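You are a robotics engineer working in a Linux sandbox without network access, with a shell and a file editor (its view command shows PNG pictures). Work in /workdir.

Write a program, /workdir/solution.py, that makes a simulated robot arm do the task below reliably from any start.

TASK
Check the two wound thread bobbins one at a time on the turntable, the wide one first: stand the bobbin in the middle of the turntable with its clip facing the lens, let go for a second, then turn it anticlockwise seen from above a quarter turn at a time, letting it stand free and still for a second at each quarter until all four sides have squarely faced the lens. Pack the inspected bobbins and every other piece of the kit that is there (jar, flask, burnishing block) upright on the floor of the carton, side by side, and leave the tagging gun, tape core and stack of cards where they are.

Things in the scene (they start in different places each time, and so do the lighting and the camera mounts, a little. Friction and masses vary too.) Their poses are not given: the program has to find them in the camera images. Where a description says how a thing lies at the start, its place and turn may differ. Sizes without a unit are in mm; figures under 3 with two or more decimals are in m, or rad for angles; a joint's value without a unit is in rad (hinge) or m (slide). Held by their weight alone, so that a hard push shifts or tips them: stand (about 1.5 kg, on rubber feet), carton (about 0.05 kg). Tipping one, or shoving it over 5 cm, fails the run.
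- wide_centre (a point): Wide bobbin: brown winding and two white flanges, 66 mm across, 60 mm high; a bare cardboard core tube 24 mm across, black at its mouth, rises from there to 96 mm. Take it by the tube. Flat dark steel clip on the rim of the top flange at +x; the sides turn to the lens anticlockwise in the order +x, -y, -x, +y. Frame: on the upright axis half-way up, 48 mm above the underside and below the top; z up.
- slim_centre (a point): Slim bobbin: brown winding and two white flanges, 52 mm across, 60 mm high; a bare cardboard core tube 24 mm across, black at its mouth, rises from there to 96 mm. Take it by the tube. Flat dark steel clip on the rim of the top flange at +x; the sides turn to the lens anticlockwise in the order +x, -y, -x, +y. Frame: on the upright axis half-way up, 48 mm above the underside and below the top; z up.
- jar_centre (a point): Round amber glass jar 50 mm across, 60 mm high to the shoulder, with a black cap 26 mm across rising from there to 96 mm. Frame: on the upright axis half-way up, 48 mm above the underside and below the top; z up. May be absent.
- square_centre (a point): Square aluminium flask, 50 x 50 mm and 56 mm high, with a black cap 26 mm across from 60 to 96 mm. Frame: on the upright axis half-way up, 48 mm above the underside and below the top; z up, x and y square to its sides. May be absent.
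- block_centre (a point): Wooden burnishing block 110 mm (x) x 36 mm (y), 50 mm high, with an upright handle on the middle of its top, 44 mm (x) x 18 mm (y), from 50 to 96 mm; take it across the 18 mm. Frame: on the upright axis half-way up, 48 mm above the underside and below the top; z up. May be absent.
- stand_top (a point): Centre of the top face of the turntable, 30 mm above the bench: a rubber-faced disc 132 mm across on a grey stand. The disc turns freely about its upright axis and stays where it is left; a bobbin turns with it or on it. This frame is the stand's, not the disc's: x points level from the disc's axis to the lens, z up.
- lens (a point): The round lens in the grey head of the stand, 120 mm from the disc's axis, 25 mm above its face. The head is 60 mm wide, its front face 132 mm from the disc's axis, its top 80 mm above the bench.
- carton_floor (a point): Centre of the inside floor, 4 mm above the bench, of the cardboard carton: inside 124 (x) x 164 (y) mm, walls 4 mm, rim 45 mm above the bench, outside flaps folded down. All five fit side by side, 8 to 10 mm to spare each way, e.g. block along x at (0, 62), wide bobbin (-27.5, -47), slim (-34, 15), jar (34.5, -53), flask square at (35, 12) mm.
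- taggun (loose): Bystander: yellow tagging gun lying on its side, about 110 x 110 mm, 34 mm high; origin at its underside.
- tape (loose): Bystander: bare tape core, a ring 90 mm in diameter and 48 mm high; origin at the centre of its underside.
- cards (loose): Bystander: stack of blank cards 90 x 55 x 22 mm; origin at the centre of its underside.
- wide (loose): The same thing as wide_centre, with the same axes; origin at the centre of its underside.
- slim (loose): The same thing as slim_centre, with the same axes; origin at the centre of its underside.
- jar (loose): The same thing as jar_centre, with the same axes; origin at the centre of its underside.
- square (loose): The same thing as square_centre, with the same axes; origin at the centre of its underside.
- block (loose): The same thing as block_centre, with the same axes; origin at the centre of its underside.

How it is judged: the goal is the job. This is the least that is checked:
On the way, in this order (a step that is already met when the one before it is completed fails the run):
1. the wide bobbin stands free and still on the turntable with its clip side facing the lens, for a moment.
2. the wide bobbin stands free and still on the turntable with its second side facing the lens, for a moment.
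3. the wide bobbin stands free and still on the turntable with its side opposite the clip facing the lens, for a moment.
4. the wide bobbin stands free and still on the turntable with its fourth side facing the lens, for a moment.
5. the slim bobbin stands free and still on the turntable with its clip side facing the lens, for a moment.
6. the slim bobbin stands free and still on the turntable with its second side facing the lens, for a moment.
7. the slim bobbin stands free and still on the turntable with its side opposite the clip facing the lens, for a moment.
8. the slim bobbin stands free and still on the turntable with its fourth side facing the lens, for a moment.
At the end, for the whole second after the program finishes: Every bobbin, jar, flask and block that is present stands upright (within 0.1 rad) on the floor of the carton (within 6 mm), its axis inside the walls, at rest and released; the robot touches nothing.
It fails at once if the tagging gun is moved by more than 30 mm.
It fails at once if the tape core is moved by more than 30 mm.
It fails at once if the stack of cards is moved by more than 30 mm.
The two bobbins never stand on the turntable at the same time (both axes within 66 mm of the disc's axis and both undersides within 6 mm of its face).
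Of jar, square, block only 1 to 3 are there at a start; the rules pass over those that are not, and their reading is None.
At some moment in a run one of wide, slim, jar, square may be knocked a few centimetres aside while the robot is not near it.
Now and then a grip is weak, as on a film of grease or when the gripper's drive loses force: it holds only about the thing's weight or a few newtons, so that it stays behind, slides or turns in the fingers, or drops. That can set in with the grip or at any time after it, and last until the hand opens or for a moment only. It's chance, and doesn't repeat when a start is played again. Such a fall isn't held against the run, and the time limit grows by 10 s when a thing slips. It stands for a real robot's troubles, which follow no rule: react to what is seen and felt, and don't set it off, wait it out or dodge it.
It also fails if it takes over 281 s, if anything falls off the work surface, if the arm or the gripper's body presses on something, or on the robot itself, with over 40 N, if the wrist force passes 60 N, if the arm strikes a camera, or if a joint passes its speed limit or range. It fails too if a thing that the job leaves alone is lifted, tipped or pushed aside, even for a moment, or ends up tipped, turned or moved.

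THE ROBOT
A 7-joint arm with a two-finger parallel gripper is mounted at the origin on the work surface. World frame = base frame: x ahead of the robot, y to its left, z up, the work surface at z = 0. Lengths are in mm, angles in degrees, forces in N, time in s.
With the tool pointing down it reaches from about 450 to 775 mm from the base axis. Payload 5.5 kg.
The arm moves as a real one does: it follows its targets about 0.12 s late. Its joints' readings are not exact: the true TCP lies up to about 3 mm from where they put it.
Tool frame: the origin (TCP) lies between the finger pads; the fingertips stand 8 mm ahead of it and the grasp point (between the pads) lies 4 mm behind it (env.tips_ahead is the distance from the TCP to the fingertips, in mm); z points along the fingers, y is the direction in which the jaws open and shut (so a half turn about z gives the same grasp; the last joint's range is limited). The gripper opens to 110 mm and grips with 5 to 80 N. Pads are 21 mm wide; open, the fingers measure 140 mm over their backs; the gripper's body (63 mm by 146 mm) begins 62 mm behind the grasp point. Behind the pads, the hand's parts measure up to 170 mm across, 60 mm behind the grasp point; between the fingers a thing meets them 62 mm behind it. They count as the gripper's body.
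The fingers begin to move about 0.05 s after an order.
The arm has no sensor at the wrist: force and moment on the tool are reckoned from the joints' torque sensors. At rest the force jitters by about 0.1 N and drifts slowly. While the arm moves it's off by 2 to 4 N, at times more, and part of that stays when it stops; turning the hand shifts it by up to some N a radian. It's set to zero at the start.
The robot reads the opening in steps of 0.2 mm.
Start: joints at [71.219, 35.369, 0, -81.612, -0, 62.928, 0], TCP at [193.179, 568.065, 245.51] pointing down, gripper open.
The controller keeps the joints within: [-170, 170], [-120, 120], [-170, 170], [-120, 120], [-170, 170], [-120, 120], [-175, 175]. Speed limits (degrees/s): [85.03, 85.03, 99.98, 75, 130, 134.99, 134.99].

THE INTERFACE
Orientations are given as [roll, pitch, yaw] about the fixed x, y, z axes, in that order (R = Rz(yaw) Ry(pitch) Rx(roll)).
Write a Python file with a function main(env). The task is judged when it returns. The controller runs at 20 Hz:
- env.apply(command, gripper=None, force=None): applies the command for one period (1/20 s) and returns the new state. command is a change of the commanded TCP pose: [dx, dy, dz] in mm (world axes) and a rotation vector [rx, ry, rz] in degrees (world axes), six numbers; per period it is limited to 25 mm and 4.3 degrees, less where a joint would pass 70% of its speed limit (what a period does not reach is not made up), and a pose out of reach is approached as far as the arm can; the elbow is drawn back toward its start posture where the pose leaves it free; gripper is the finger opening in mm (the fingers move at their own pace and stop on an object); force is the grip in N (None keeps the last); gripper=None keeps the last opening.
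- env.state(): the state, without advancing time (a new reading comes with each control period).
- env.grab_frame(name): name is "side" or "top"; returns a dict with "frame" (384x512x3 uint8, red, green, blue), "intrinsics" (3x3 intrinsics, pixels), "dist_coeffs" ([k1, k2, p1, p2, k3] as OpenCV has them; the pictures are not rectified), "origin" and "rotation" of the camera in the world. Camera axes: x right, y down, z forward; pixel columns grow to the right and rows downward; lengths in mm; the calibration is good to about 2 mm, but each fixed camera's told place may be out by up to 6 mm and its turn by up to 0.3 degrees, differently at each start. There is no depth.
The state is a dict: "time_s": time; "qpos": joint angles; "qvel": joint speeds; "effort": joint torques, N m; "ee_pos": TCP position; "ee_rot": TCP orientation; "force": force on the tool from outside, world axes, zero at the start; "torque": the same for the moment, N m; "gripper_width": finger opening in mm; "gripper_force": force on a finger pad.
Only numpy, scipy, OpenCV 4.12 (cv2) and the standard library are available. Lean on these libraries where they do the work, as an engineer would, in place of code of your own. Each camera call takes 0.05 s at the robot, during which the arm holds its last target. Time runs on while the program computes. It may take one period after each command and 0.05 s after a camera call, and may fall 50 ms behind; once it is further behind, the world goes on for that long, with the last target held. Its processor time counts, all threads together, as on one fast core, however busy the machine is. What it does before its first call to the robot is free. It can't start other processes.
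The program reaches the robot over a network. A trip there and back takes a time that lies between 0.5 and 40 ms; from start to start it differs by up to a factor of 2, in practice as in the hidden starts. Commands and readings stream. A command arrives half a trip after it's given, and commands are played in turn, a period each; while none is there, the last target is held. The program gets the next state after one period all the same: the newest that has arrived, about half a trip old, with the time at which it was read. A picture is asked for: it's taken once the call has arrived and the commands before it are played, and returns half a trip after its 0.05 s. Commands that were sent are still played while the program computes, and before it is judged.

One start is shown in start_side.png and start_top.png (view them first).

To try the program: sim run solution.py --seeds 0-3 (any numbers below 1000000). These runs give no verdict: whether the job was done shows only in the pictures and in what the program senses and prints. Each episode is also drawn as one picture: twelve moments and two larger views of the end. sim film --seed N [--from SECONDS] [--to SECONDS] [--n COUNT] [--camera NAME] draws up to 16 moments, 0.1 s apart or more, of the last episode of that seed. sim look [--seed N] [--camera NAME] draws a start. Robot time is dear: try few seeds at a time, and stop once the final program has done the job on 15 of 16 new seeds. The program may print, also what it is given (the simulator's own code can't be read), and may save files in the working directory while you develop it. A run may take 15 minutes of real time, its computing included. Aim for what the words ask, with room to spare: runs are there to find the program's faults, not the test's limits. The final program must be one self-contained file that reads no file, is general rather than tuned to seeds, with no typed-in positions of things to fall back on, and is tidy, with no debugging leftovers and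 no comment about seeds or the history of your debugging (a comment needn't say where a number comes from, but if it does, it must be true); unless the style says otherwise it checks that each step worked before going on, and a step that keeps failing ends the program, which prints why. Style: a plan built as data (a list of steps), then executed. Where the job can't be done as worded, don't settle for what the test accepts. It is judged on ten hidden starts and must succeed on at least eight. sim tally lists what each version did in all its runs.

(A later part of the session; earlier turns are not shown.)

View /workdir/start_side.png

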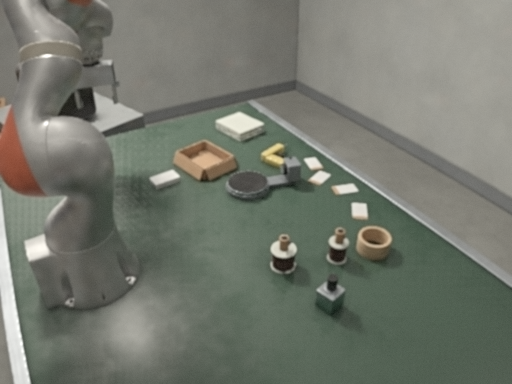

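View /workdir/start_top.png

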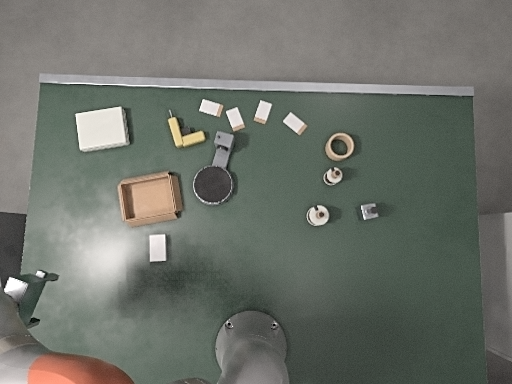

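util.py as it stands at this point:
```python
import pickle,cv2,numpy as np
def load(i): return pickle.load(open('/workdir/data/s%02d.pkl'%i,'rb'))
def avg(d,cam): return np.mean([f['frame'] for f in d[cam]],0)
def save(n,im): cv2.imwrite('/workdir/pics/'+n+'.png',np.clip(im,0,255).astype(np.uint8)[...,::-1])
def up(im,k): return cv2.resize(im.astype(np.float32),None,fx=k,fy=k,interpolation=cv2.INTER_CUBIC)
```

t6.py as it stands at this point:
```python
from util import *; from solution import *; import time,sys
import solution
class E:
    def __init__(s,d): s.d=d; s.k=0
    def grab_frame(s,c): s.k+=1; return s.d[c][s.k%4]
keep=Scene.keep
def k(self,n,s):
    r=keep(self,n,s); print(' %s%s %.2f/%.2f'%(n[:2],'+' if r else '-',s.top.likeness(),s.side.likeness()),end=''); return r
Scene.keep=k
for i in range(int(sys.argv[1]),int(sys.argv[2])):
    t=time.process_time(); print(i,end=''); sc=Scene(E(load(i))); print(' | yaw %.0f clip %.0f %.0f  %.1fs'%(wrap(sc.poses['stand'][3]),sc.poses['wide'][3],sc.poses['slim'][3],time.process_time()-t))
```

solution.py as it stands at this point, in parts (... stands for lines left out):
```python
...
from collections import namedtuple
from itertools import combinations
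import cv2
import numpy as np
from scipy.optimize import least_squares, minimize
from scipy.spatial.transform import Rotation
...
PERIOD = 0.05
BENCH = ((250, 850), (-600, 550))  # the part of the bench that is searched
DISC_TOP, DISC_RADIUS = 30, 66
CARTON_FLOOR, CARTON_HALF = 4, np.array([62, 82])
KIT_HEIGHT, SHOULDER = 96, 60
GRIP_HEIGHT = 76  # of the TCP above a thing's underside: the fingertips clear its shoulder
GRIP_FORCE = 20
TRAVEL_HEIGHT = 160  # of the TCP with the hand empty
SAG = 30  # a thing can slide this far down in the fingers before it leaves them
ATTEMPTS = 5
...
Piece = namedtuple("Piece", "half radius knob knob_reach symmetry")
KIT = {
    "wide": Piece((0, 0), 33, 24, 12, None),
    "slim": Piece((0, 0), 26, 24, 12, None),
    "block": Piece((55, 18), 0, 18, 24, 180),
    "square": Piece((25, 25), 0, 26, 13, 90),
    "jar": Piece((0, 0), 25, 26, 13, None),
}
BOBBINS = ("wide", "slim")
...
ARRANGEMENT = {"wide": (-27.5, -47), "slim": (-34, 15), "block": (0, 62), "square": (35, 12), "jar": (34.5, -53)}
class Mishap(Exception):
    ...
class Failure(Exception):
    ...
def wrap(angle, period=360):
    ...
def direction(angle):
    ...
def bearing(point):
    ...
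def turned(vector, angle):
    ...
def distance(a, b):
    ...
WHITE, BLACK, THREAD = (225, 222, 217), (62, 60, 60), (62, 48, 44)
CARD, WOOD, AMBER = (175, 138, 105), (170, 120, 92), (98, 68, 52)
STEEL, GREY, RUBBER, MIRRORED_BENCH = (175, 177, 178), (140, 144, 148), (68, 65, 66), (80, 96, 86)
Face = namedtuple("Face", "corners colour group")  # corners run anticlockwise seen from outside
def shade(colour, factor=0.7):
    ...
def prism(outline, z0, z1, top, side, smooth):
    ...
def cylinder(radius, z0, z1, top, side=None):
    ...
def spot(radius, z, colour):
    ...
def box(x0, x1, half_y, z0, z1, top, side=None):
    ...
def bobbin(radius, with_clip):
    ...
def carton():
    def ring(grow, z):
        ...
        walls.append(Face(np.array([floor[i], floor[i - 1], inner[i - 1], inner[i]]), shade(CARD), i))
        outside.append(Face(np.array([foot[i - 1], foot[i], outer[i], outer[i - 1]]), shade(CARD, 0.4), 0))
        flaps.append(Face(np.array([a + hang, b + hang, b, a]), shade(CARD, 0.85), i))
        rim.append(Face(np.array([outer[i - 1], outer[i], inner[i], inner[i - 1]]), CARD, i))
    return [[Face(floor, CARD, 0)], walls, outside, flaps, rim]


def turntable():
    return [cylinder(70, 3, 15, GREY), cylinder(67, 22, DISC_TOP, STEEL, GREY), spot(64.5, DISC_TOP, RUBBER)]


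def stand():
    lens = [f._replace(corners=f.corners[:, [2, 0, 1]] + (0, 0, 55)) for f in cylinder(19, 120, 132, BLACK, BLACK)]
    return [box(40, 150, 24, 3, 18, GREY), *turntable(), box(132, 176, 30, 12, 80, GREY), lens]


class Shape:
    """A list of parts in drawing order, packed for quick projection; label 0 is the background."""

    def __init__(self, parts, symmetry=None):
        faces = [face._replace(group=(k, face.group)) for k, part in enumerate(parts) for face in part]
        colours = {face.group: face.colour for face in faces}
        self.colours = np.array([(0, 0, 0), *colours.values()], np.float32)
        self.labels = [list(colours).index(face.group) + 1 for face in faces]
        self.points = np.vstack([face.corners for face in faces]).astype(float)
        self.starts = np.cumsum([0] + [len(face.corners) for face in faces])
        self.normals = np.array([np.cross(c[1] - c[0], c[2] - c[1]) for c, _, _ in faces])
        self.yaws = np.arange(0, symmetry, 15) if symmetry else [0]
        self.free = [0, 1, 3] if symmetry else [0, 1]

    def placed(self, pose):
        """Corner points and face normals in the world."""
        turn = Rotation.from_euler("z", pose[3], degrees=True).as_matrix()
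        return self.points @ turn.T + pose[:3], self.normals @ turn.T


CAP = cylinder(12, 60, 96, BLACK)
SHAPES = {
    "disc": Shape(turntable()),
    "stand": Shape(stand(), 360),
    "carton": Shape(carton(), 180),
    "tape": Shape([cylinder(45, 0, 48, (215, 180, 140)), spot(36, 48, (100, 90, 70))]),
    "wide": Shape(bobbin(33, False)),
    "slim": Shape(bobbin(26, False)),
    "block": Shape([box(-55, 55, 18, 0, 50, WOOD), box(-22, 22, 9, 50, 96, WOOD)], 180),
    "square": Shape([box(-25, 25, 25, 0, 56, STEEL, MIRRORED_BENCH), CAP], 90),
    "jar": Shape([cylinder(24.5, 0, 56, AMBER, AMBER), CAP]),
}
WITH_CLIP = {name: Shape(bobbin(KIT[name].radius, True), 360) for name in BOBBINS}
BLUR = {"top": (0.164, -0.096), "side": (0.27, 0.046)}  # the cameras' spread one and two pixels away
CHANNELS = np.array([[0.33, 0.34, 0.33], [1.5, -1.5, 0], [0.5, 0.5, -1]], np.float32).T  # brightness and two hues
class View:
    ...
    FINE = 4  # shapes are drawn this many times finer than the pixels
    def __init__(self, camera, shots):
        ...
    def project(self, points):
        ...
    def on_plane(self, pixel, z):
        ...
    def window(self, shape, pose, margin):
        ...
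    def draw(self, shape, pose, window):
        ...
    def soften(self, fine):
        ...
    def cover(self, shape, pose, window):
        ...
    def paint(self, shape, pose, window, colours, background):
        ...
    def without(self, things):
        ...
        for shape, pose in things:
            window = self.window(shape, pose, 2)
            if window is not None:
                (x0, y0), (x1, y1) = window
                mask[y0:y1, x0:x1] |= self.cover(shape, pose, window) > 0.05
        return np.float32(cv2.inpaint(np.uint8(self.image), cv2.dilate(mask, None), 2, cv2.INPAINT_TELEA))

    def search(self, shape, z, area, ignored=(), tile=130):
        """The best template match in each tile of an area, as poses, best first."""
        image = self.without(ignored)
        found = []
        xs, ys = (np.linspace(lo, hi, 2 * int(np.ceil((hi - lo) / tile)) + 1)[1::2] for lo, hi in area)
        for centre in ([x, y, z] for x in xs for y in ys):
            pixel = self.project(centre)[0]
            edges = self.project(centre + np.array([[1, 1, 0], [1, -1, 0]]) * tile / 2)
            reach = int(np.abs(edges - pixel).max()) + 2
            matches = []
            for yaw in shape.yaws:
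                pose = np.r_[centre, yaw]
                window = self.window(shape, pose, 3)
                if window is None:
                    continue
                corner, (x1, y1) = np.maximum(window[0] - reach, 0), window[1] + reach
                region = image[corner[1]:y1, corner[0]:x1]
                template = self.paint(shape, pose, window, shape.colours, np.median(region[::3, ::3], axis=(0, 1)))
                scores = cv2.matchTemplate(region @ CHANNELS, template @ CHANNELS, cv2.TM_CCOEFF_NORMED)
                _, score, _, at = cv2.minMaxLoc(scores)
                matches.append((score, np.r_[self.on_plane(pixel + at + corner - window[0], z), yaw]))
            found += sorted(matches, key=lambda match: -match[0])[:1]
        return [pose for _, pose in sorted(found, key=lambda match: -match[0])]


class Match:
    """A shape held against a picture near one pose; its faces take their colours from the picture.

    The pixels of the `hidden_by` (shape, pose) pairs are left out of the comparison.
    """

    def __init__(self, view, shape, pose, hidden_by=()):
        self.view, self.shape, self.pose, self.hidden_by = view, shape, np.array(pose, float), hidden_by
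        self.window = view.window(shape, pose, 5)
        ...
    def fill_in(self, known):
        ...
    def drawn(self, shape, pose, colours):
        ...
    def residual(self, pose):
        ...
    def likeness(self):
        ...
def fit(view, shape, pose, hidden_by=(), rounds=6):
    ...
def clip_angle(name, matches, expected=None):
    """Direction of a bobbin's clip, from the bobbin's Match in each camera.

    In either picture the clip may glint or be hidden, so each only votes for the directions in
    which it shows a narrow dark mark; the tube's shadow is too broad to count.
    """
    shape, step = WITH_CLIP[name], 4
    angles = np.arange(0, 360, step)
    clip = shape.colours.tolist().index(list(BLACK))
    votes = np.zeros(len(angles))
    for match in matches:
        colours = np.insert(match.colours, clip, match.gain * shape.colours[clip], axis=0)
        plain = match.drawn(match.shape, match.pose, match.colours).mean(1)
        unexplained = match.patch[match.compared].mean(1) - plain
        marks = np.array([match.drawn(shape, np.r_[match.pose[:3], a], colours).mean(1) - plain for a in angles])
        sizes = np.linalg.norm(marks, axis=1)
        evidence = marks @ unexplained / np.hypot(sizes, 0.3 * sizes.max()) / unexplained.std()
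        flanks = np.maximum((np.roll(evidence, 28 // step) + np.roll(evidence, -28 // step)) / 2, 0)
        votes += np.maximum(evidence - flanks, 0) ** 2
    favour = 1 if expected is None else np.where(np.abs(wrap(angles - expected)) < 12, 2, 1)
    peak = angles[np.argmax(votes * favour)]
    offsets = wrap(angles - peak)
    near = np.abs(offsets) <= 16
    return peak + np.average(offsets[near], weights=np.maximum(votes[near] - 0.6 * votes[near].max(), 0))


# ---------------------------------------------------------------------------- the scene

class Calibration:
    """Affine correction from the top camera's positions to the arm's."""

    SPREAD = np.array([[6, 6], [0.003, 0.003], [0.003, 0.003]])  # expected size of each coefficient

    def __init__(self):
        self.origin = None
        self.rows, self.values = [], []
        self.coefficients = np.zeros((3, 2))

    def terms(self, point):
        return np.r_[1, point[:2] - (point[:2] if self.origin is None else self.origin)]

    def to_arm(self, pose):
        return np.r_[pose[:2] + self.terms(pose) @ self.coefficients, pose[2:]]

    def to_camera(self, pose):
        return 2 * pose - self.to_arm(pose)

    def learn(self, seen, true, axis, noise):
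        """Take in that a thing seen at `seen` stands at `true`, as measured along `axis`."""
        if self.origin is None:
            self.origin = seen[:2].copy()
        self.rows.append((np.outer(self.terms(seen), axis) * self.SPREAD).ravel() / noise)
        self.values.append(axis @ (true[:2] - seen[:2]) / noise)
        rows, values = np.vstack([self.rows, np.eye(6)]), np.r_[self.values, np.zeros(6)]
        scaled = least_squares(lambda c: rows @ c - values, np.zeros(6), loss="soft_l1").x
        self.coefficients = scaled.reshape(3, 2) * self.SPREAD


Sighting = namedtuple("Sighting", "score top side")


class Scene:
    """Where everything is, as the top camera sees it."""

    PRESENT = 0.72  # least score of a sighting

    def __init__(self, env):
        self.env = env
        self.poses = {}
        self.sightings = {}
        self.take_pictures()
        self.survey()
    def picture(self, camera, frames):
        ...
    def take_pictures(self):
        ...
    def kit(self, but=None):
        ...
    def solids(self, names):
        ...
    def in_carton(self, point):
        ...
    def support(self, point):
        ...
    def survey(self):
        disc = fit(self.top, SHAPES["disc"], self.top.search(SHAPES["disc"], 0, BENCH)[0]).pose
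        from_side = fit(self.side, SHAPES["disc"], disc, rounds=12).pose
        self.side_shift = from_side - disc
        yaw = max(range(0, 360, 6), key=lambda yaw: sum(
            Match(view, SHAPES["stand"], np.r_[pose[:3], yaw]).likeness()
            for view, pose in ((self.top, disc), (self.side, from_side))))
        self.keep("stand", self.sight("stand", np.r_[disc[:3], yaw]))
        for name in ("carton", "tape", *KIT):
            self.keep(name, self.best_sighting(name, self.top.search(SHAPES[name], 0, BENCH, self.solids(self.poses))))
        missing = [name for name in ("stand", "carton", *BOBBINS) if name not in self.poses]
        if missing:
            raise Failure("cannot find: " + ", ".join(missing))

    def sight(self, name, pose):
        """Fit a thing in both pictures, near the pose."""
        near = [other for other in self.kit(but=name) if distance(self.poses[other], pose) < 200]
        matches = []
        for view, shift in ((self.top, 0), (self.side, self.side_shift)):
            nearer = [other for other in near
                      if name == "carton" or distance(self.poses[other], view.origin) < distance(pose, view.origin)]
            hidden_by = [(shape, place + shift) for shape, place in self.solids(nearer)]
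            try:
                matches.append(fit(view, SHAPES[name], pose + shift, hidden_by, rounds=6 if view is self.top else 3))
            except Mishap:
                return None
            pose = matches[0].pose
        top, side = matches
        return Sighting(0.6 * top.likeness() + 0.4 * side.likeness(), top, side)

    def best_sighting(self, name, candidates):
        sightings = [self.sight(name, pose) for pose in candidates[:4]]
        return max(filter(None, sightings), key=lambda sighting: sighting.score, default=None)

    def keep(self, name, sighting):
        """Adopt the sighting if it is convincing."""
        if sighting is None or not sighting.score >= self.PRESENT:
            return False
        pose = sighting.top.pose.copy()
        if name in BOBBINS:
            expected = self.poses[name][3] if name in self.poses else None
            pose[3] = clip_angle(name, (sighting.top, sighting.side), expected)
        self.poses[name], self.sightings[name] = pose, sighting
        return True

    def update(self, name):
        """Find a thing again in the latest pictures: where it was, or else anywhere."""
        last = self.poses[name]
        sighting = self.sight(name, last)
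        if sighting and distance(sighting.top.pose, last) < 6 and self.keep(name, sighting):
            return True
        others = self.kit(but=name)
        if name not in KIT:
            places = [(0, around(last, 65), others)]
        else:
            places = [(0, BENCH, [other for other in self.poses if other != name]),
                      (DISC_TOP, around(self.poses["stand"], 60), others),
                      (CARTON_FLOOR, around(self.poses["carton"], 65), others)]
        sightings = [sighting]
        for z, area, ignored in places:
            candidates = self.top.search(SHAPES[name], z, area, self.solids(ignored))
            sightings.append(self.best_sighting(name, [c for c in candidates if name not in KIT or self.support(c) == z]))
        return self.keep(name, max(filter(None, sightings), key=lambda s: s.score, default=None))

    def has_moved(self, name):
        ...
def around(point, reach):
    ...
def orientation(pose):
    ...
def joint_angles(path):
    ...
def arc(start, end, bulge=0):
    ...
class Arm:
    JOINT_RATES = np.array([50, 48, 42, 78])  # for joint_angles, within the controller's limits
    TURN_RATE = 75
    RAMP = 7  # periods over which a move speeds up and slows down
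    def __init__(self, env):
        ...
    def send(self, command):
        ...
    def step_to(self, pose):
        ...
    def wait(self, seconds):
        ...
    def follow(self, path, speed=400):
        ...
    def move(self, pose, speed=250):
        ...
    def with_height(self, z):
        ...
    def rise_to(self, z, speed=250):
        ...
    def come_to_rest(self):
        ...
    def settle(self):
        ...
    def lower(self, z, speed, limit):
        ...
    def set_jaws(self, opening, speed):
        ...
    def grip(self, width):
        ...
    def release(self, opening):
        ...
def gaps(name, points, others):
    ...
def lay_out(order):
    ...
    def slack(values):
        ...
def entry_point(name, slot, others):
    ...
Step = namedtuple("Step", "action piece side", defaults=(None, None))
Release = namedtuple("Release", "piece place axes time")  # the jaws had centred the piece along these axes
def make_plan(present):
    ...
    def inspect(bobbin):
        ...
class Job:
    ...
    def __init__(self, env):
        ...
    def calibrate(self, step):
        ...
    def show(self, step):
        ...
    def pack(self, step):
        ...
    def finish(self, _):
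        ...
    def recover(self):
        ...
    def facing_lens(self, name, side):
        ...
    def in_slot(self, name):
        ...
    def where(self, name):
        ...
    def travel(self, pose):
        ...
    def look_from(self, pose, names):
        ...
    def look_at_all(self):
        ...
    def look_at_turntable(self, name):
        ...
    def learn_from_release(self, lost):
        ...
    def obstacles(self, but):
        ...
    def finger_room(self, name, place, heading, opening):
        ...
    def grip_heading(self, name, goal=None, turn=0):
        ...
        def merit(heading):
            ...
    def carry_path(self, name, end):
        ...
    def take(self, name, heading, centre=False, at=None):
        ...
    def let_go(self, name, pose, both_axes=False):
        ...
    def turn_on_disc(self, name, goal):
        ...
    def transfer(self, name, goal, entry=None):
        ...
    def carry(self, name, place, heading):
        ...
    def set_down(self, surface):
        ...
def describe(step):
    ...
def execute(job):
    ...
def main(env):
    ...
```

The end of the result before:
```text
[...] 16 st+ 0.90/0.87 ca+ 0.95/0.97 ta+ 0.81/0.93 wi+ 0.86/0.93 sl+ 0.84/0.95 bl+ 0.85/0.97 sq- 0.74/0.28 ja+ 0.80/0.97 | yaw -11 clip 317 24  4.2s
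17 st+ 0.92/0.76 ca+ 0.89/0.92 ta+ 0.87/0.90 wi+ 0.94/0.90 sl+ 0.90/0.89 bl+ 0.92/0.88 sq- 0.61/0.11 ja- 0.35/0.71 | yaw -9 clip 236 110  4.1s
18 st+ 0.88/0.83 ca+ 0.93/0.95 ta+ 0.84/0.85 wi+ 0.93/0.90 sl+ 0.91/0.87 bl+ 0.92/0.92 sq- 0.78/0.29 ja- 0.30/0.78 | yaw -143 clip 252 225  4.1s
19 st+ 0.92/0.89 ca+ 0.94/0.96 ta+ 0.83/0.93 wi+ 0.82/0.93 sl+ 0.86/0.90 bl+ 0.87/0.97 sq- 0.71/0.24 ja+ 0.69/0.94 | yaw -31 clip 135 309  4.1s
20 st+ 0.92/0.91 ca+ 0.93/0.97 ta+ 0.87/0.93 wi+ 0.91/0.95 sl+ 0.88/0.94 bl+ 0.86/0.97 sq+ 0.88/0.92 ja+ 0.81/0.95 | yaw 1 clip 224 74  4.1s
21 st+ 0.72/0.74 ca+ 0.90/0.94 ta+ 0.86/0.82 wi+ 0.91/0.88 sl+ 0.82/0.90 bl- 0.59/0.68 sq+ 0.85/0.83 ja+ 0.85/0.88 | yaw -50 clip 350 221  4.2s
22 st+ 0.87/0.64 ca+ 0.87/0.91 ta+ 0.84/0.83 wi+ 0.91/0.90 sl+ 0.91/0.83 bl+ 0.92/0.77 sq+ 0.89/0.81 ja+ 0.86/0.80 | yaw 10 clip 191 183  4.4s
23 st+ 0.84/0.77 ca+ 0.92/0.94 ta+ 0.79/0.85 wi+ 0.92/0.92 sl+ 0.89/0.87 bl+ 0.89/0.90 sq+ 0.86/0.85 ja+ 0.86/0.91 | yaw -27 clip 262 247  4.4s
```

```bash
cd /workdir; python3 - <<'E'
s=open('solution.py').read()
s=s.replace('''def stand():
    lens''','''def lens_arm():
    lens''').replace("return [box(40, 150, 24, 3, 18, GREY), *turntable(), box(132, 176, 30, 12, 80, GREY), lens]","return [box(60, 150, 24, 3, 18, GREY), box(132, 176, 30, 12, 80, GREY), lens]")
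s=s.replace('''    "stand": Shape(stand(), 360),''','''    "lens_arm": Shape(lens_arm(), 360),
    "stand": Shape(lens_arm()[:1] + turntable() + lens_arm()[1:], 360),''')
s=s.replace('''        yaw = max(range(0, 360, 6), key=lambda yaw: sum(
            Match(view, SHAPES["stand"], np.r_[pose[:3], yaw]).likeness()''','''        yaw = max(range(0, 360, 4), key=lambda yaw: sum(
            Match(view, SHAPES["lens_arm"], np.r_[pose[:3], yaw], [(SHAPES["disc"], pose)]).likeness()''')
open('solution.py','w').write(s)
E
cat > t7.py <<'E'
from util import *; from solution import *; import time,sys
class E:
    def __init__(s,d): s.d=d; s.k=0
    def grab_frame(s,c): s.k+=1; return s.d[c][s.k%4]
keep=Scene.keep; tiles=[]
def k(self,n,s):
    r=keep(self,n,s)
    if n in('block','square','jar') and s.score<.8 and s.score>.5:
        t=[]
        for m in (s.top,s.side):
            c=m.view.project(m.pose[:3]+[0,0,50])[0]; t.append(cv2.resize(cv2.getRectSubPix(m.view.image,(50,50),tuple(c)),(150,150),interpolation=cv2.INTER_CUBIC))
        t=np.hstack(t).clip(0,255).astype(np.uint8); cv2.putText(t,'%d %s %.2f %.2f'%(i,n,s.top.likeness(),s.side.likeness()),(2,14),0,.5,(255,0,0),2); tiles.append(t)
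    return r
Scene.keep=k
for i in range(24):
    sc=Scene(E(load(i))); print(i,'yaw %.0f'%wrap(sc.poses['stand'][3]),round(sc.sightings['stand'].score,2),end='; ')
tiles+=[tiles[0]*0]*(-len(tiles)%5)
save('z',np.vstack([np.hstack(tiles[r:r+5]) for r in range(0,len(tiles),5)]))
E
OMP_NUM_THREADS=1 OPENBLAS_NUM_THREADS=1 python3 t7.py
```

View /workdir/pics/z.png

```text
0 yaw -34 0.84; 1 yaw 31 0.87; 2 yaw -28 0.87; 3 yaw 6 0.86; 4 yaw -30 0.9; 5 yaw -15 0.84; 6 yaw -9 0.83; 7 yaw -19 0.81; 8 yaw 20 0.89; 9 yaw 19 0.83; 10 yaw -24 0.82; 11 yaw -33 0.89; 12 yaw -23 0.88; 13 yaw -16 0.86; 14 yaw 25 0.79; 15 yaw -31 0.81; 16 yaw -11 0.89; 17 yaw -9 0.86; 18 yaw -29 0.82; 19 yaw -31 0.91; 20 yaw 1 0.91; 21 yaw -28 0.77; 22 yaw 10 0.78; 23 yaw -27 0.82;
```

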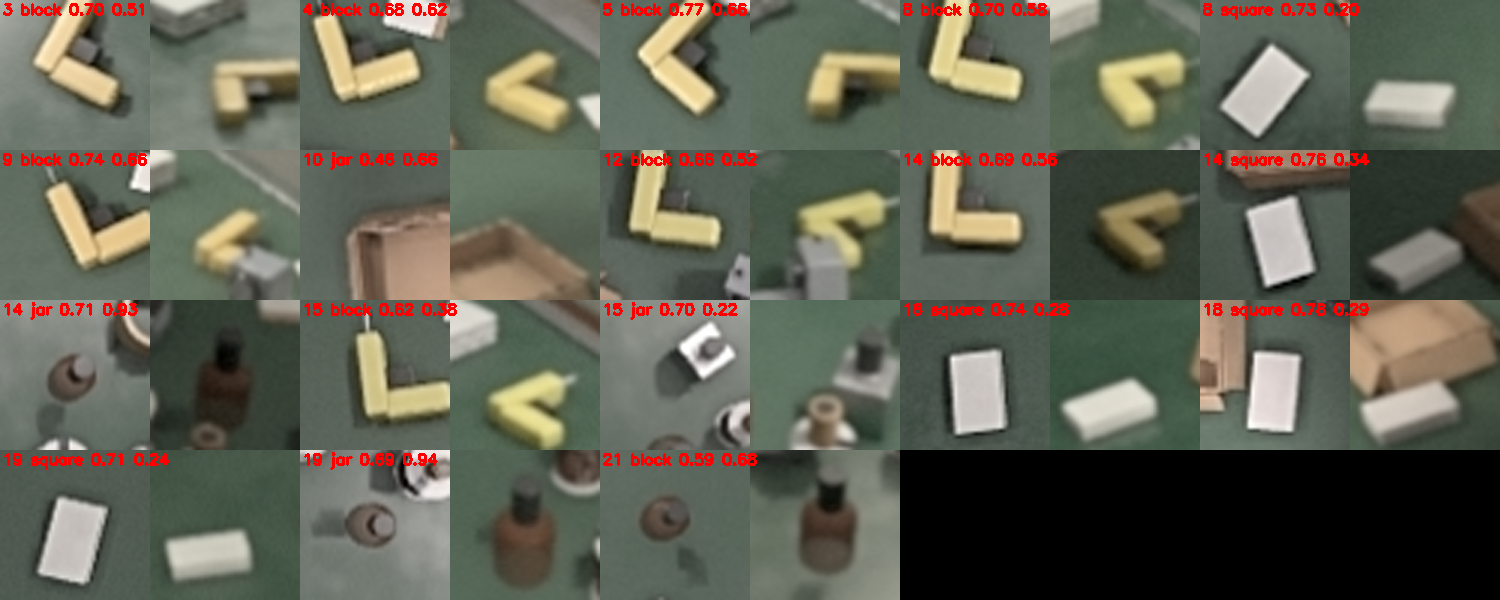

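```bash
cd /workdir; python3 - <<'E'
s=open('solution.py').read()
a=s.index("            matches = []\n            for yaw in shape.yaws"); b=s.index("class Match:")
s=s[:a]+'''            for yaw in shape.yaws:
                pose = np.r_[centre, yaw]
                window = self.window(shape, pose, 3)
                if window is None:
                    continue
                corner, (x1, y1) = np.maximum(window[0] - reach, 0), window[1] + reach
                region = image[corner[1]:y1, corner[0]:x1]
                template = self.paint(shape, pose, window, shape.colours, np.median(region[::3, ::3], axis=(0, 1)))
                scores = cv2.matchTemplate(region @ CHANNELS, template @ CHANNELS, cv2.TM_CCOEFF_NORMED)
                for _ in range(2):
                    _, score, _, at = cv2.minMaxLoc(scores)
                    found.append((score, pixel + at + corner - window[0], yaw))
                    cv2.circle(scores, at, 7, -1, cv2.FILLED)
        poses = []
        for _, pixel, yaw in sorted(found, key=lambda match: -match[0]):
            pose = np.r_[self.on_plane(pixel, z), yaw]
            if all(distance(pose, other) > 25 for other in poses):
                poses.append(pose)
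            if len(poses) == count:
                break
        return poses


'''+s[b:]
s=s.replace('''ignored=(), tile=130):
        """The best template match in each tile of an area, as poses, best first."""''','''ignored=(), count=4, tile=130):
        """The poses of the best template matches in an area; each tile has templates in its own perspective."""''')
s=s.replace('''def turntable():''','''def tagging_gun():
    yellow = (228, 205, 125)
    handle = [f._replace(corners=f.corners + (-32, -22, 0)) for f in box(-16, 16, 36, 0, 30, yellow)]
    barrel = [f._replace(corners=f.corners + (0, 30, 0)) for f in box(-50, 50, 15, 0, 34, yellow)]
    return [barrel, handle]


def turntable():''')
s=s.replace('''    "tape": Shape(''','''    "gun": Shape(tagging_gun(), 360),
    "tape": Shape(''')
s=s.replace('''        for name in ("carton", "tape", *KIT):
            self.keep(name, self.best_sighting(name, self.top.search(SHAPES[name], 0, BENCH, self.solids(self.poses))))
''','''        for name in ("carton", "gun", "tape", *KIT):
            known = self.solids(self.poses)
            if not self.keep(name, self.best_sighting(name, self.top.search(SHAPES[name], 0, BENCH, known))):
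                known = [(shape, pose + self.side_shift) for shape, pose in known]
                candidates = [pose - self.side_shift for pose in self.side.search(SHAPES[name], 0, BENCH, known)]
                self.keep(name, self.best_sighting(name, candidates))
''')
s=s.replace('''        sightings = [self.sight(name, pose) for pose in candidates[:4]]
        return max(filter(None, sightings), key=lambda sighting: sighting.score, default=None)
''','''        sightings = filter(None, (self.sight(name, pose) for pose in candidates))
        return max((s for s in sightings if self.has_room(name, s.top.pose)), key=lambda s: s.score, default=None)

    def has_room(self, name, pose):
        """Whether a thing can stand here without being inside another."""
        for other, place in self.poses.items():
            if other not in (name, "stand", "carton") and distance(pose, place) < (38 if other in KIT else 62):
                return False
        return name not in KIT or self.support(pose) == pose[2]
''')
s=s.replace('''            candidates = self.top.search(SHAPES[name], z, area, self.solids(ignored))
            sightings.append(self.best_sighting(name, [c for c in candidates if name not in KIT or self.support(c) == z]))
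''','''            sightings.append(self.best_sighting(name, self.top.search(SHAPES[name], z, area, self.solids(ignored))))
''')
s=s.replace('''    PRESENT = 0.72  # least score of a sighting

''','').replace("not sighting.score >= self.PRESENT:","not sighting.score >= (0.72 if name in KIT else 0.6):")
open('solution.py','w').write(s)
E
export OMP_NUM_THREADS=1 OPENBLAS_NUM_THREADS=1; for k in 0 6 12 18; do python3 t6.py $k $((k+6)) > o$k.txt & done; wait; cat o0.txt o6.txt o12.txt o18.txt
cat > dev.py <<'E'
import numpy as np, pickle, os, types
S=types.ModuleType('S'); exec(compile(open('solution.py').read(),'solution.py','exec'),S.__dict__)
np.set_printoptions(precision=1,suppress=True,linewidth=200)
class Rec:
    def __init__(s,env): s.env=env; s.log=[]; s.shots=[]; s.t=0
    def state(s): return s.env.state()
    def apply(s,c,g=None,f=None):
        r=s.env.apply(c,g,f); s.t=r['time_s']; s.log.append(np.r_[r['time_s'],r['ee_pos'],r['force'],r['gripper_width'],r['gripper_force'],r['qpos'],g,r['torque']]); return r
    def grab_frame(s,n):
        r=s.env.grab_frame(n); s.shots.append((s.t,n,r)); return r
def main(env):
    e=Rec(env); notes=[]
    def note(*a): notes.append('%6.1f '%e.t+' '.join(map(str,a)))
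    def wrapf(cls,n,fn):
        o=getattr(cls,n)
        def w(self,*a,**k):
            r=o(self,*a,**k); fn(self,a,r); return r
        setattr(cls,n,w)
    hist=[]
    def kept(self,a,r):
        s=a[1]
        if s is None: note('none',a[0]); return
        x=self.in_carton(s.top.pose) if 'carton' in self.poses and s.top.pose[2]==4 else ''
        hist.append((e.t,a[0],r,(self.poses[a[0]] if r else s.top.pose).copy(),s.top.likeness(),s.side.likeness()))
        note('see',a[0],r,hist[-1][3],'%.2f %.2f'%hist[-1][4:],x)
    wrapf(S.Scene,'keep',kept)
    wrapf(S.Calibration,'learn',lambda self,a,r: note('learn',a[2].round(1),'raw %.1f'%(a[2]@(a[1][:2]-a[0][:2])),'res %.1f'%(a[2]@(a[1][:2]-self.to_arm(a[0])[:2])),(self.coefficients*[[1],[1000],[1000]]).ravel()))
    wrapf(S.Arm,'lower',lambda self,a,r: note('lower',np.array(a),r,self.pose))
    wrapf(S.Arm,'grip',lambda self,a,r: note('grip',r,self.state['gripper_width'],self.state['gripper_force']))
    wrapf(S.Job,'__init__',lambda self,a,r: note('slots',self.slots))
    S.print=lambda *a:(print(*a),note('##',*a))
    n='data/r_%d'%int.from_bytes(os.urandom(4),'little'); print('FILE',n)
    try: S.main(e)
    finally:
        open(n+'.txt','w').write('\n'.join(notes)+'\n'); pickle.dump((np.array(e.log),e.shots,hist),open(n+'.pkl','wb'))
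E
cat > run.sh <<'E'
#!/bin/bash
cd /workdir; sim run ${2:-dev.py} --seeds $1 > log.txt; python3 - <<'P'
import re,os
t=open('log.txt').read()
for s,f in re.findall(r'seed (\d+): .*?FILE (\S+)',t,re.S):
    for e in('.txt','.pkl'):
        if os.path.exists(f+e): os.rename(f+e,'data/run%s%s'%(s,e))
P
cat log.txt >> all_logs.txt; grep -v ": done" log.txt | grep -v FILE; 
E
chmod +x run.sh
```

```text
0 st+ 0.90/0.76 ca+ 0.94/0.96 gu+ 0.92/0.88 ta+ 0.88/0.89 wi+ 0.94/0.94 sl+ 0.90/0.95 bl+ 0.94/0.95 sq+ 0.90/0.89 ja+ 0.87/0.90 | yaw -34 clip 19 67  6.1s
1 st+ 0.88/0.86 ca+ 0.95/0.96 gu+ 0.90/0.89 ta+ 0.87/0.88 wi+ 0.94/0.95 sl+ 0.89/0.93 bl+ 0.80/0.80 sq- 0.64/0.18 sq- 0.72/0.67 ja+ 0.84/0.94 | yaw 31 clip 55 94  6.8s
2 st+ 0.90/0.83 ca+ 0.86/0.88 gu+ 0.91/0.85 ta+ 0.85/0.90 wi+ 0.92/0.92 sl+ 0.90/0.92 bl+ 0.94/0.89 sq+ 0.85/0.87 ja+ 0.89/0.92 | yaw -28 clip 285 21  6.4s
3 st+ 0.91/0.77 ca+ 0.85/0.88 gu+ 0.88/0.78 ta+ 0.86/0.83 wi+ 0.93/0.90 sl+ 0.86/0.88 bl- 0.43/0.24 bl- 0.67/0.53 sq+ 0.85/0.74 ja- 0.34/0.50 ja- 0.33/0.82 | yaw 6 clip 85 247  7.5s
4 st+ 0.93/0.86 ca+ 0.94/0.96 gu+ 0.93/0.94 ta+ 0.86/0.92 wi+ 0.93/0.89 sl+ 0.87/0.87 bl- 0.52/0.68 bl- 0.55/0.70 sq+ 0.86/0.89 ja+ 0.83/0.94 | yaw -30 clip 151 166  7.3s
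5 st+ 0.92/0.71 ca+ 0.91/0.94 gu+ 0.92/0.89 ta+ 0.86/0.89 wi+ 0.93/0.93 sl+ 0.88/0.88 bl- 0.51/0.25 bl- 0.15/0.43 sq+ 0.87/0.83 ja- 0.33/0.66 ja- 0.32/0.71 | yaw -15 clip 167 215  7.6s
6 st+ 0.87/0.77 ca+ 0.91/0.95 gu+ 0.93/0.93 ta+ 0.87/0.87 wi+ 0.91/0.90 sl+ 0.88/0.86 bl+ 0.91/0.97 sq+ 0.87/0.83 ja+ 0.80/0.93 | yaw -9 clip 95 142  5.9s
7 st+ 0.87/0.72 ca+ 0.89/0.93 gu+ 0.89/0.87 ta+ 0.86/0.84 wi+ 0.94/0.89 sl+ 0.87/0.86 bl+ 0.89/0.79 sq+ 0.85/0.87 ja+ 0.81/0.85 | yaw -19 clip 327 153  6.2s
8 st+ 0.90/0.87 ca+ 0.92/0.97 gu+ 0.93/0.94 ta+ 0.86/0.93 wi+ 0.91/0.92 sl+ 0.85/0.89 bl- 0.55/0.79 bl+ 0.65/0.85 sq- 0.72/0.23 sq- 0.68/0.74 ja+ 0.85/0.96 | yaw 20 clip 125 200  8.5s
9 st+ 0.88/0.75 ca+ 0.90/0.94 gu+ 0.93/0.80 ta+ 0.88/0.89 wi+ 0.93/0.95 sl+ 0.89/0.89 bl- 0.44/0.24 bl- 0.30/0.30 sq+ 0.86/0.84 ja- 0.32/0.52 ja- 0.44/0.65 | yaw 19 clip 53 145  7.7s
10 st+ 0.84/0.80 ca+ 0.89/0.91 gu+ 0.91/0.88 ta+ 0.88/0.91 wi+ 0.95/0.90 sl+ 0.94/0.91 bl+ 0.92/0.95 sq+ 0.88/0.90 ja- 0.46/0.66 ja- 0.45/0.71 | yaw -24 clip 337 280  6.3s
11 st+ 0.92/0.83 ca+ 0.95/0.97 gu+ 0.92/0.92 ta+ 0.88/0.93 wi+ 0.91/0.91 sl+ 0.86/0.89 bl+ 0.86/0.94 sq+ 0.87/0.80 ja+ 0.84/0.96 | yaw -33 clip 236 110  6.2s
12 st+ 0.90/0.86 ca+ 0.91/0.93 gu+ 0.92/0.89 ta+ 0.82/0.92 wi+ 0.91/0.91 sl+ 0.81/0.93 bl- 0.53/0.38 bl- 0.50/0.70 sq+ 0.87/0.84 ja+ 0.80/0.96 | yaw -23 clip 232 72  7.2s
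13 st+ 0.91/0.78 ca+ 0.89/0.90 gu+ 0.92/0.89 ta+ 0.87/0.89 wi+ 0.94/0.94 sl+ 0.89/0.91 bl+ 0.92/0.90 sq- 0.57/0.39 sq- 0.85/0.49 ja+ 0.82/0.89 | yaw -16 clip 71 118  7.0s
14 st+ 0.81/0.76 ca+ 0.90/0.90 gu+ 0.93/0.91 ta+ 0.75/0.83 wi+ 0.91/0.91 sl+ 0.87/0.90 bl- 0.50/0.62 bl- 0.38/0.57 sq- 0.75/0.47 sq- 0.57/0.68 ja+ 0.71/0.93 | yaw 25 clip 3 30  8.6s
15 st+ 0.81/0.81 ca+ 0.89/0.92 gu+ 0.91/0.91 ta+ 0.70/0.86 wi+ 0.84/0.94 sl+ 0.84/0.89 bl- 0.54/0.29 bl- 0.64/0.76 sq+ 0.83/0.86 ja- 0.70/0.22 ja- 0.21/0.77 | yaw -31 clip 31 307  7.5s
16 st+ 0.90/0.87 ca+ 0.95/0.97 gu+ 0.92/0.95 ta+ 0.81/0.93 wi+ 0.86/0.93 sl+ 0.84/0.95 bl+ 0.85/0.97 sq- 0.73/0.32 sq- 0.70/0.72 ja+ 0.80/0.97 | yaw -11 clip 317 24  6.9s
17 st+ 0.92/0.76 ca+ 0.89/0.92 gu+ 0.93/0.91 ta+ 0.87/0.90 wi+ 0.94/0.90 sl+ 0.90/0.89 bl+ 0.92/0.88 sq- 0.61/0.11 sq- 0.66/0.66 ja- 0.35/0.71 ja- 0.37/0.70 | yaw -9 clip 236 110  7.1s
18 st+ 0.84/0.80 ca+ 0.93/0.95 gu+ 0.93/0.92 ta+ 0.84/0.85 wi+ 0.93/0.90 sl+ 0.91/0.87 bl+ 0.92/0.92 sq- 0.78/0.29 sq- 0.66/0.70 ja- 0.46/0.77 ja- 0.59/0.79 | yaw -29 clip 252 225  6.8s
19 st+ 0.92/0.89 ca+ 0.94/0.96 gu+ 0.92/0.94 ta+ 0.83/0.93 wi+ 0.82/0.93 sl+ 0.86/0.90 bl+ 0.87/0.97 sq- 0.69/0.26 sq+ 0.80/0.71 ja+ 0.69/0.94 | yaw -31 clip 135 309  6.9s
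20 st+ 0.92/0.91 ca+ 0.93/0.97 gu+ 0.93/0.89 ta+ 0.87/0.93 wi+ 0.91/0.95 sl+ 0.88/0.94 bl+ 0.86/0.97 sq+ 0.88/0.92 ja- 0.36/0.01 ja+ 0.81/0.95 | yaw 1 clip 224 74  6.5s
21 st+ 0.85/0.65 ca+ 0.90/0.94 gu+ 0.74/0.86 ta+ 0.86/0.82 wi+ 0.91/0.88 sl+ 0.82/0.90 bl- 0.59/0.68 bl- 0.62/0.66 sq+ 0.85/0.83 ja+ 0.85/0.88 | yaw -28 clip 350 221  7.5s
22 st+ 0.87/0.64 ca+ 0.87/0.91 gu+ 0.85/0.82 ta+ 0.84/0.83 wi+ 0.91/0.90 sl+ 0.91/0.83 bl+ 0.92/0.77 sq+ 0.89/0.81 ja+ 0.86/0.80 | yaw 10 clip 191 183  6.3s
23 st+ 0.84/0.77 ca+ 0.92/0.94 gu+ 0.91/0.92 ta+ 0.79/0.85 wi+ 0.92/0.92 sl+ 0.89/0.87 bl+ 0.89/0.90 sq+ 0.86/0.85 ja+ 0.86/0.91 | yaw -27 clip 262 247  6.1s
```

```bash
cd /workdir; sed -i 's/s.score<.8 and s.score>.5/s.score<.82 and s.score>.62/; s/if n in(.block.,.square.,.jar.) and/if s and n in("block","square","jar") and/' t7.py; export OMP_NUM_THREADS=1 OPENBLAS_NUM_THREADS=1; python3 t7.py >/dev/null &
cat > t8.py <<'E'
from util import *; from solution import *; import time,sys
np.set_printoptions(precision=1,suppress=True,linewidth=200)
class E:
    def __init__(s,d): s.d=d; s.k=0
    def grab_frame(s,c): s.k+=1; return s.d[c][s.k%4]
res=pickle.load(open('res.pkl','rb'))
for i,n in ((15,'jar'),(20,'jar'),(1,'block')):
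    sc=Scene(E(load(i))); print(i,res[i][n][0][1],sc.poses)
    kn=sc.solids([k for k in sc.poses if k!=n])
    for c in sc.top.search(SHAPES[n],0,BENCH,kn)+[res[i][n][0][1]]:
        s=sc.sight(n,c); print(c,s.top.pose,s.top.likeness(),s.side.likeness())
    if i==15: save('z2',up(sc.top.without(kn),2))
E
python3 t8.py; wait
```

View /workdir/pics/z.png

View /workdir/pics/z2.png

```text
15 [ 400.3 -256.6    0.     0. ] {'stand': array([501.6, -19.7,   0. , 328.5]), 'carton': array([451.6, 259.3,   0. ,  -4.2]), 'gun': array([743.4, 265.1,   0. ,   9. ]), 'tape': array([ 696. , -375.4,    0. ,    0. ]), 'wide': array([ 657.5, -259.8,    0. ,   30.7]), 'slim': array([ 438.9, -343.3,    0. ,  307. ]), 'square': array([ 523.9, -294.9,    0. ,   35.9])}
[ 493.9 -261.3    0.     0. ] [ 495.2 -258.5    0.     0. ] 0.6991968750953674 0.22088056802749634
[ 627.1 -224.1    0.     0. ] [ 624.9 -216.5    0.     0. ] 0.4848559498786926 0.01386459544301033
[ 665.2 -337.6    0.     0. ] [ 662.2 -329.     0.     0. ] 0.35263964533805847 0.24082234501838684
[601.6 -55.5   0.    0. ] [611.6 -62.9   0.    0. ] 0.5593717694282532 0.3996517062187195
[ 400.3 -256.6    0.     0. ] [ 400.1 -255.6    0.     0. ] 0.6451386213302612 0.8967465758323669
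20 [ 462.4 -230.6    0.     0. ] {'stand': array([502.7,  94.9,   0. ,   1.2]), 'carton': array([372.7, 273.5,   0. ,  14. ]), 'gun': array([774.1, 232.9,   0. , 337. ]), 'tape': array([ 705.6, -360.8,    0. ,    0. ]), 'wide': array([ 476.9, -346.1,    0. ,  223.8]), 'slim': array([ 533.5, -121.2,    0. ,   73.7]), 'block': array([ 351.9, -395.7,    0. ,   65.2]), 'square': array([ 686.3, -143.7,    0. ,   75.5]), 'jar': array([ 462.1, -230. ,    0. ,    0. ])}
[ 463.1 -229.5    0.     0. ] [ 462.2 -230.     0.     0. ] 0.8087305426597595 0.9516653418540955
[ 500.4 -323.6    0.     0. ] [ 490.8 -325.9    0.     0. ] 0.11912037432193756 0.5448546409606934
[ 389.7 -351.2    0.     0. ] [ 394.4 -354.     0.     0. ] 0.3557533025741577 0.01039454247802496
[ 740.1 -339.6    0.     0. ] [ 730.3 -340.9    0.     0. ] 0.22082242369651794 0.7206612229347229
[ 462.4 -230.6    0.     0. ] [ 462.1 -230.1    0.     0. ] 0.8080530166625977 0.9515726566314697
1 [ 497.9 -187.6    0.    61.8] {'stand': array([587.6, -10.5,   0. ,  31.1]), 'carton': array([586.9, 205.9,   0. ,  -2.8]), 'gun': array([759.8, 243.7,   0. , 326.2]), 'tape': array([ 728.4, -312.1,    0. ,    0. ]), 'wide': array([ 615. , -301.3,    0. ,   55.4]), 'slim': array([ 484.5, -312.5,    0. ,   93.6]), 'block': array([ 506.9, -170.3,    0. ,   63.4]), 'jar': array([ 420.3, -170.9,    0. ,    0. ])}
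[ 497.1 -190.9    0.    60. ] [ 498.  -187.9    0.    61.8] 0.9245271682739258 0.9325085878372192
[ 508.7 -165.8    0.    60. ] [ 506.9 -170.3    0.    63.4] 0.8009124994277954 0.7981855869293213
[ 481.9 -212.2    0.    45. ] [ 484.8 -208.3    0.    57.1] 0.7458299398422241 0.9185184240341187
[ 767.1 -114.     0.    60. ] [ 767.5 -114.8    0.    52.4] 0.4348493814468384 0.211094468832016
[ 497.9 -187.6    0.    61.8] [ 498.  -187.7    0.    62. ] 0.9236621856689453 0.9325212836265564
```

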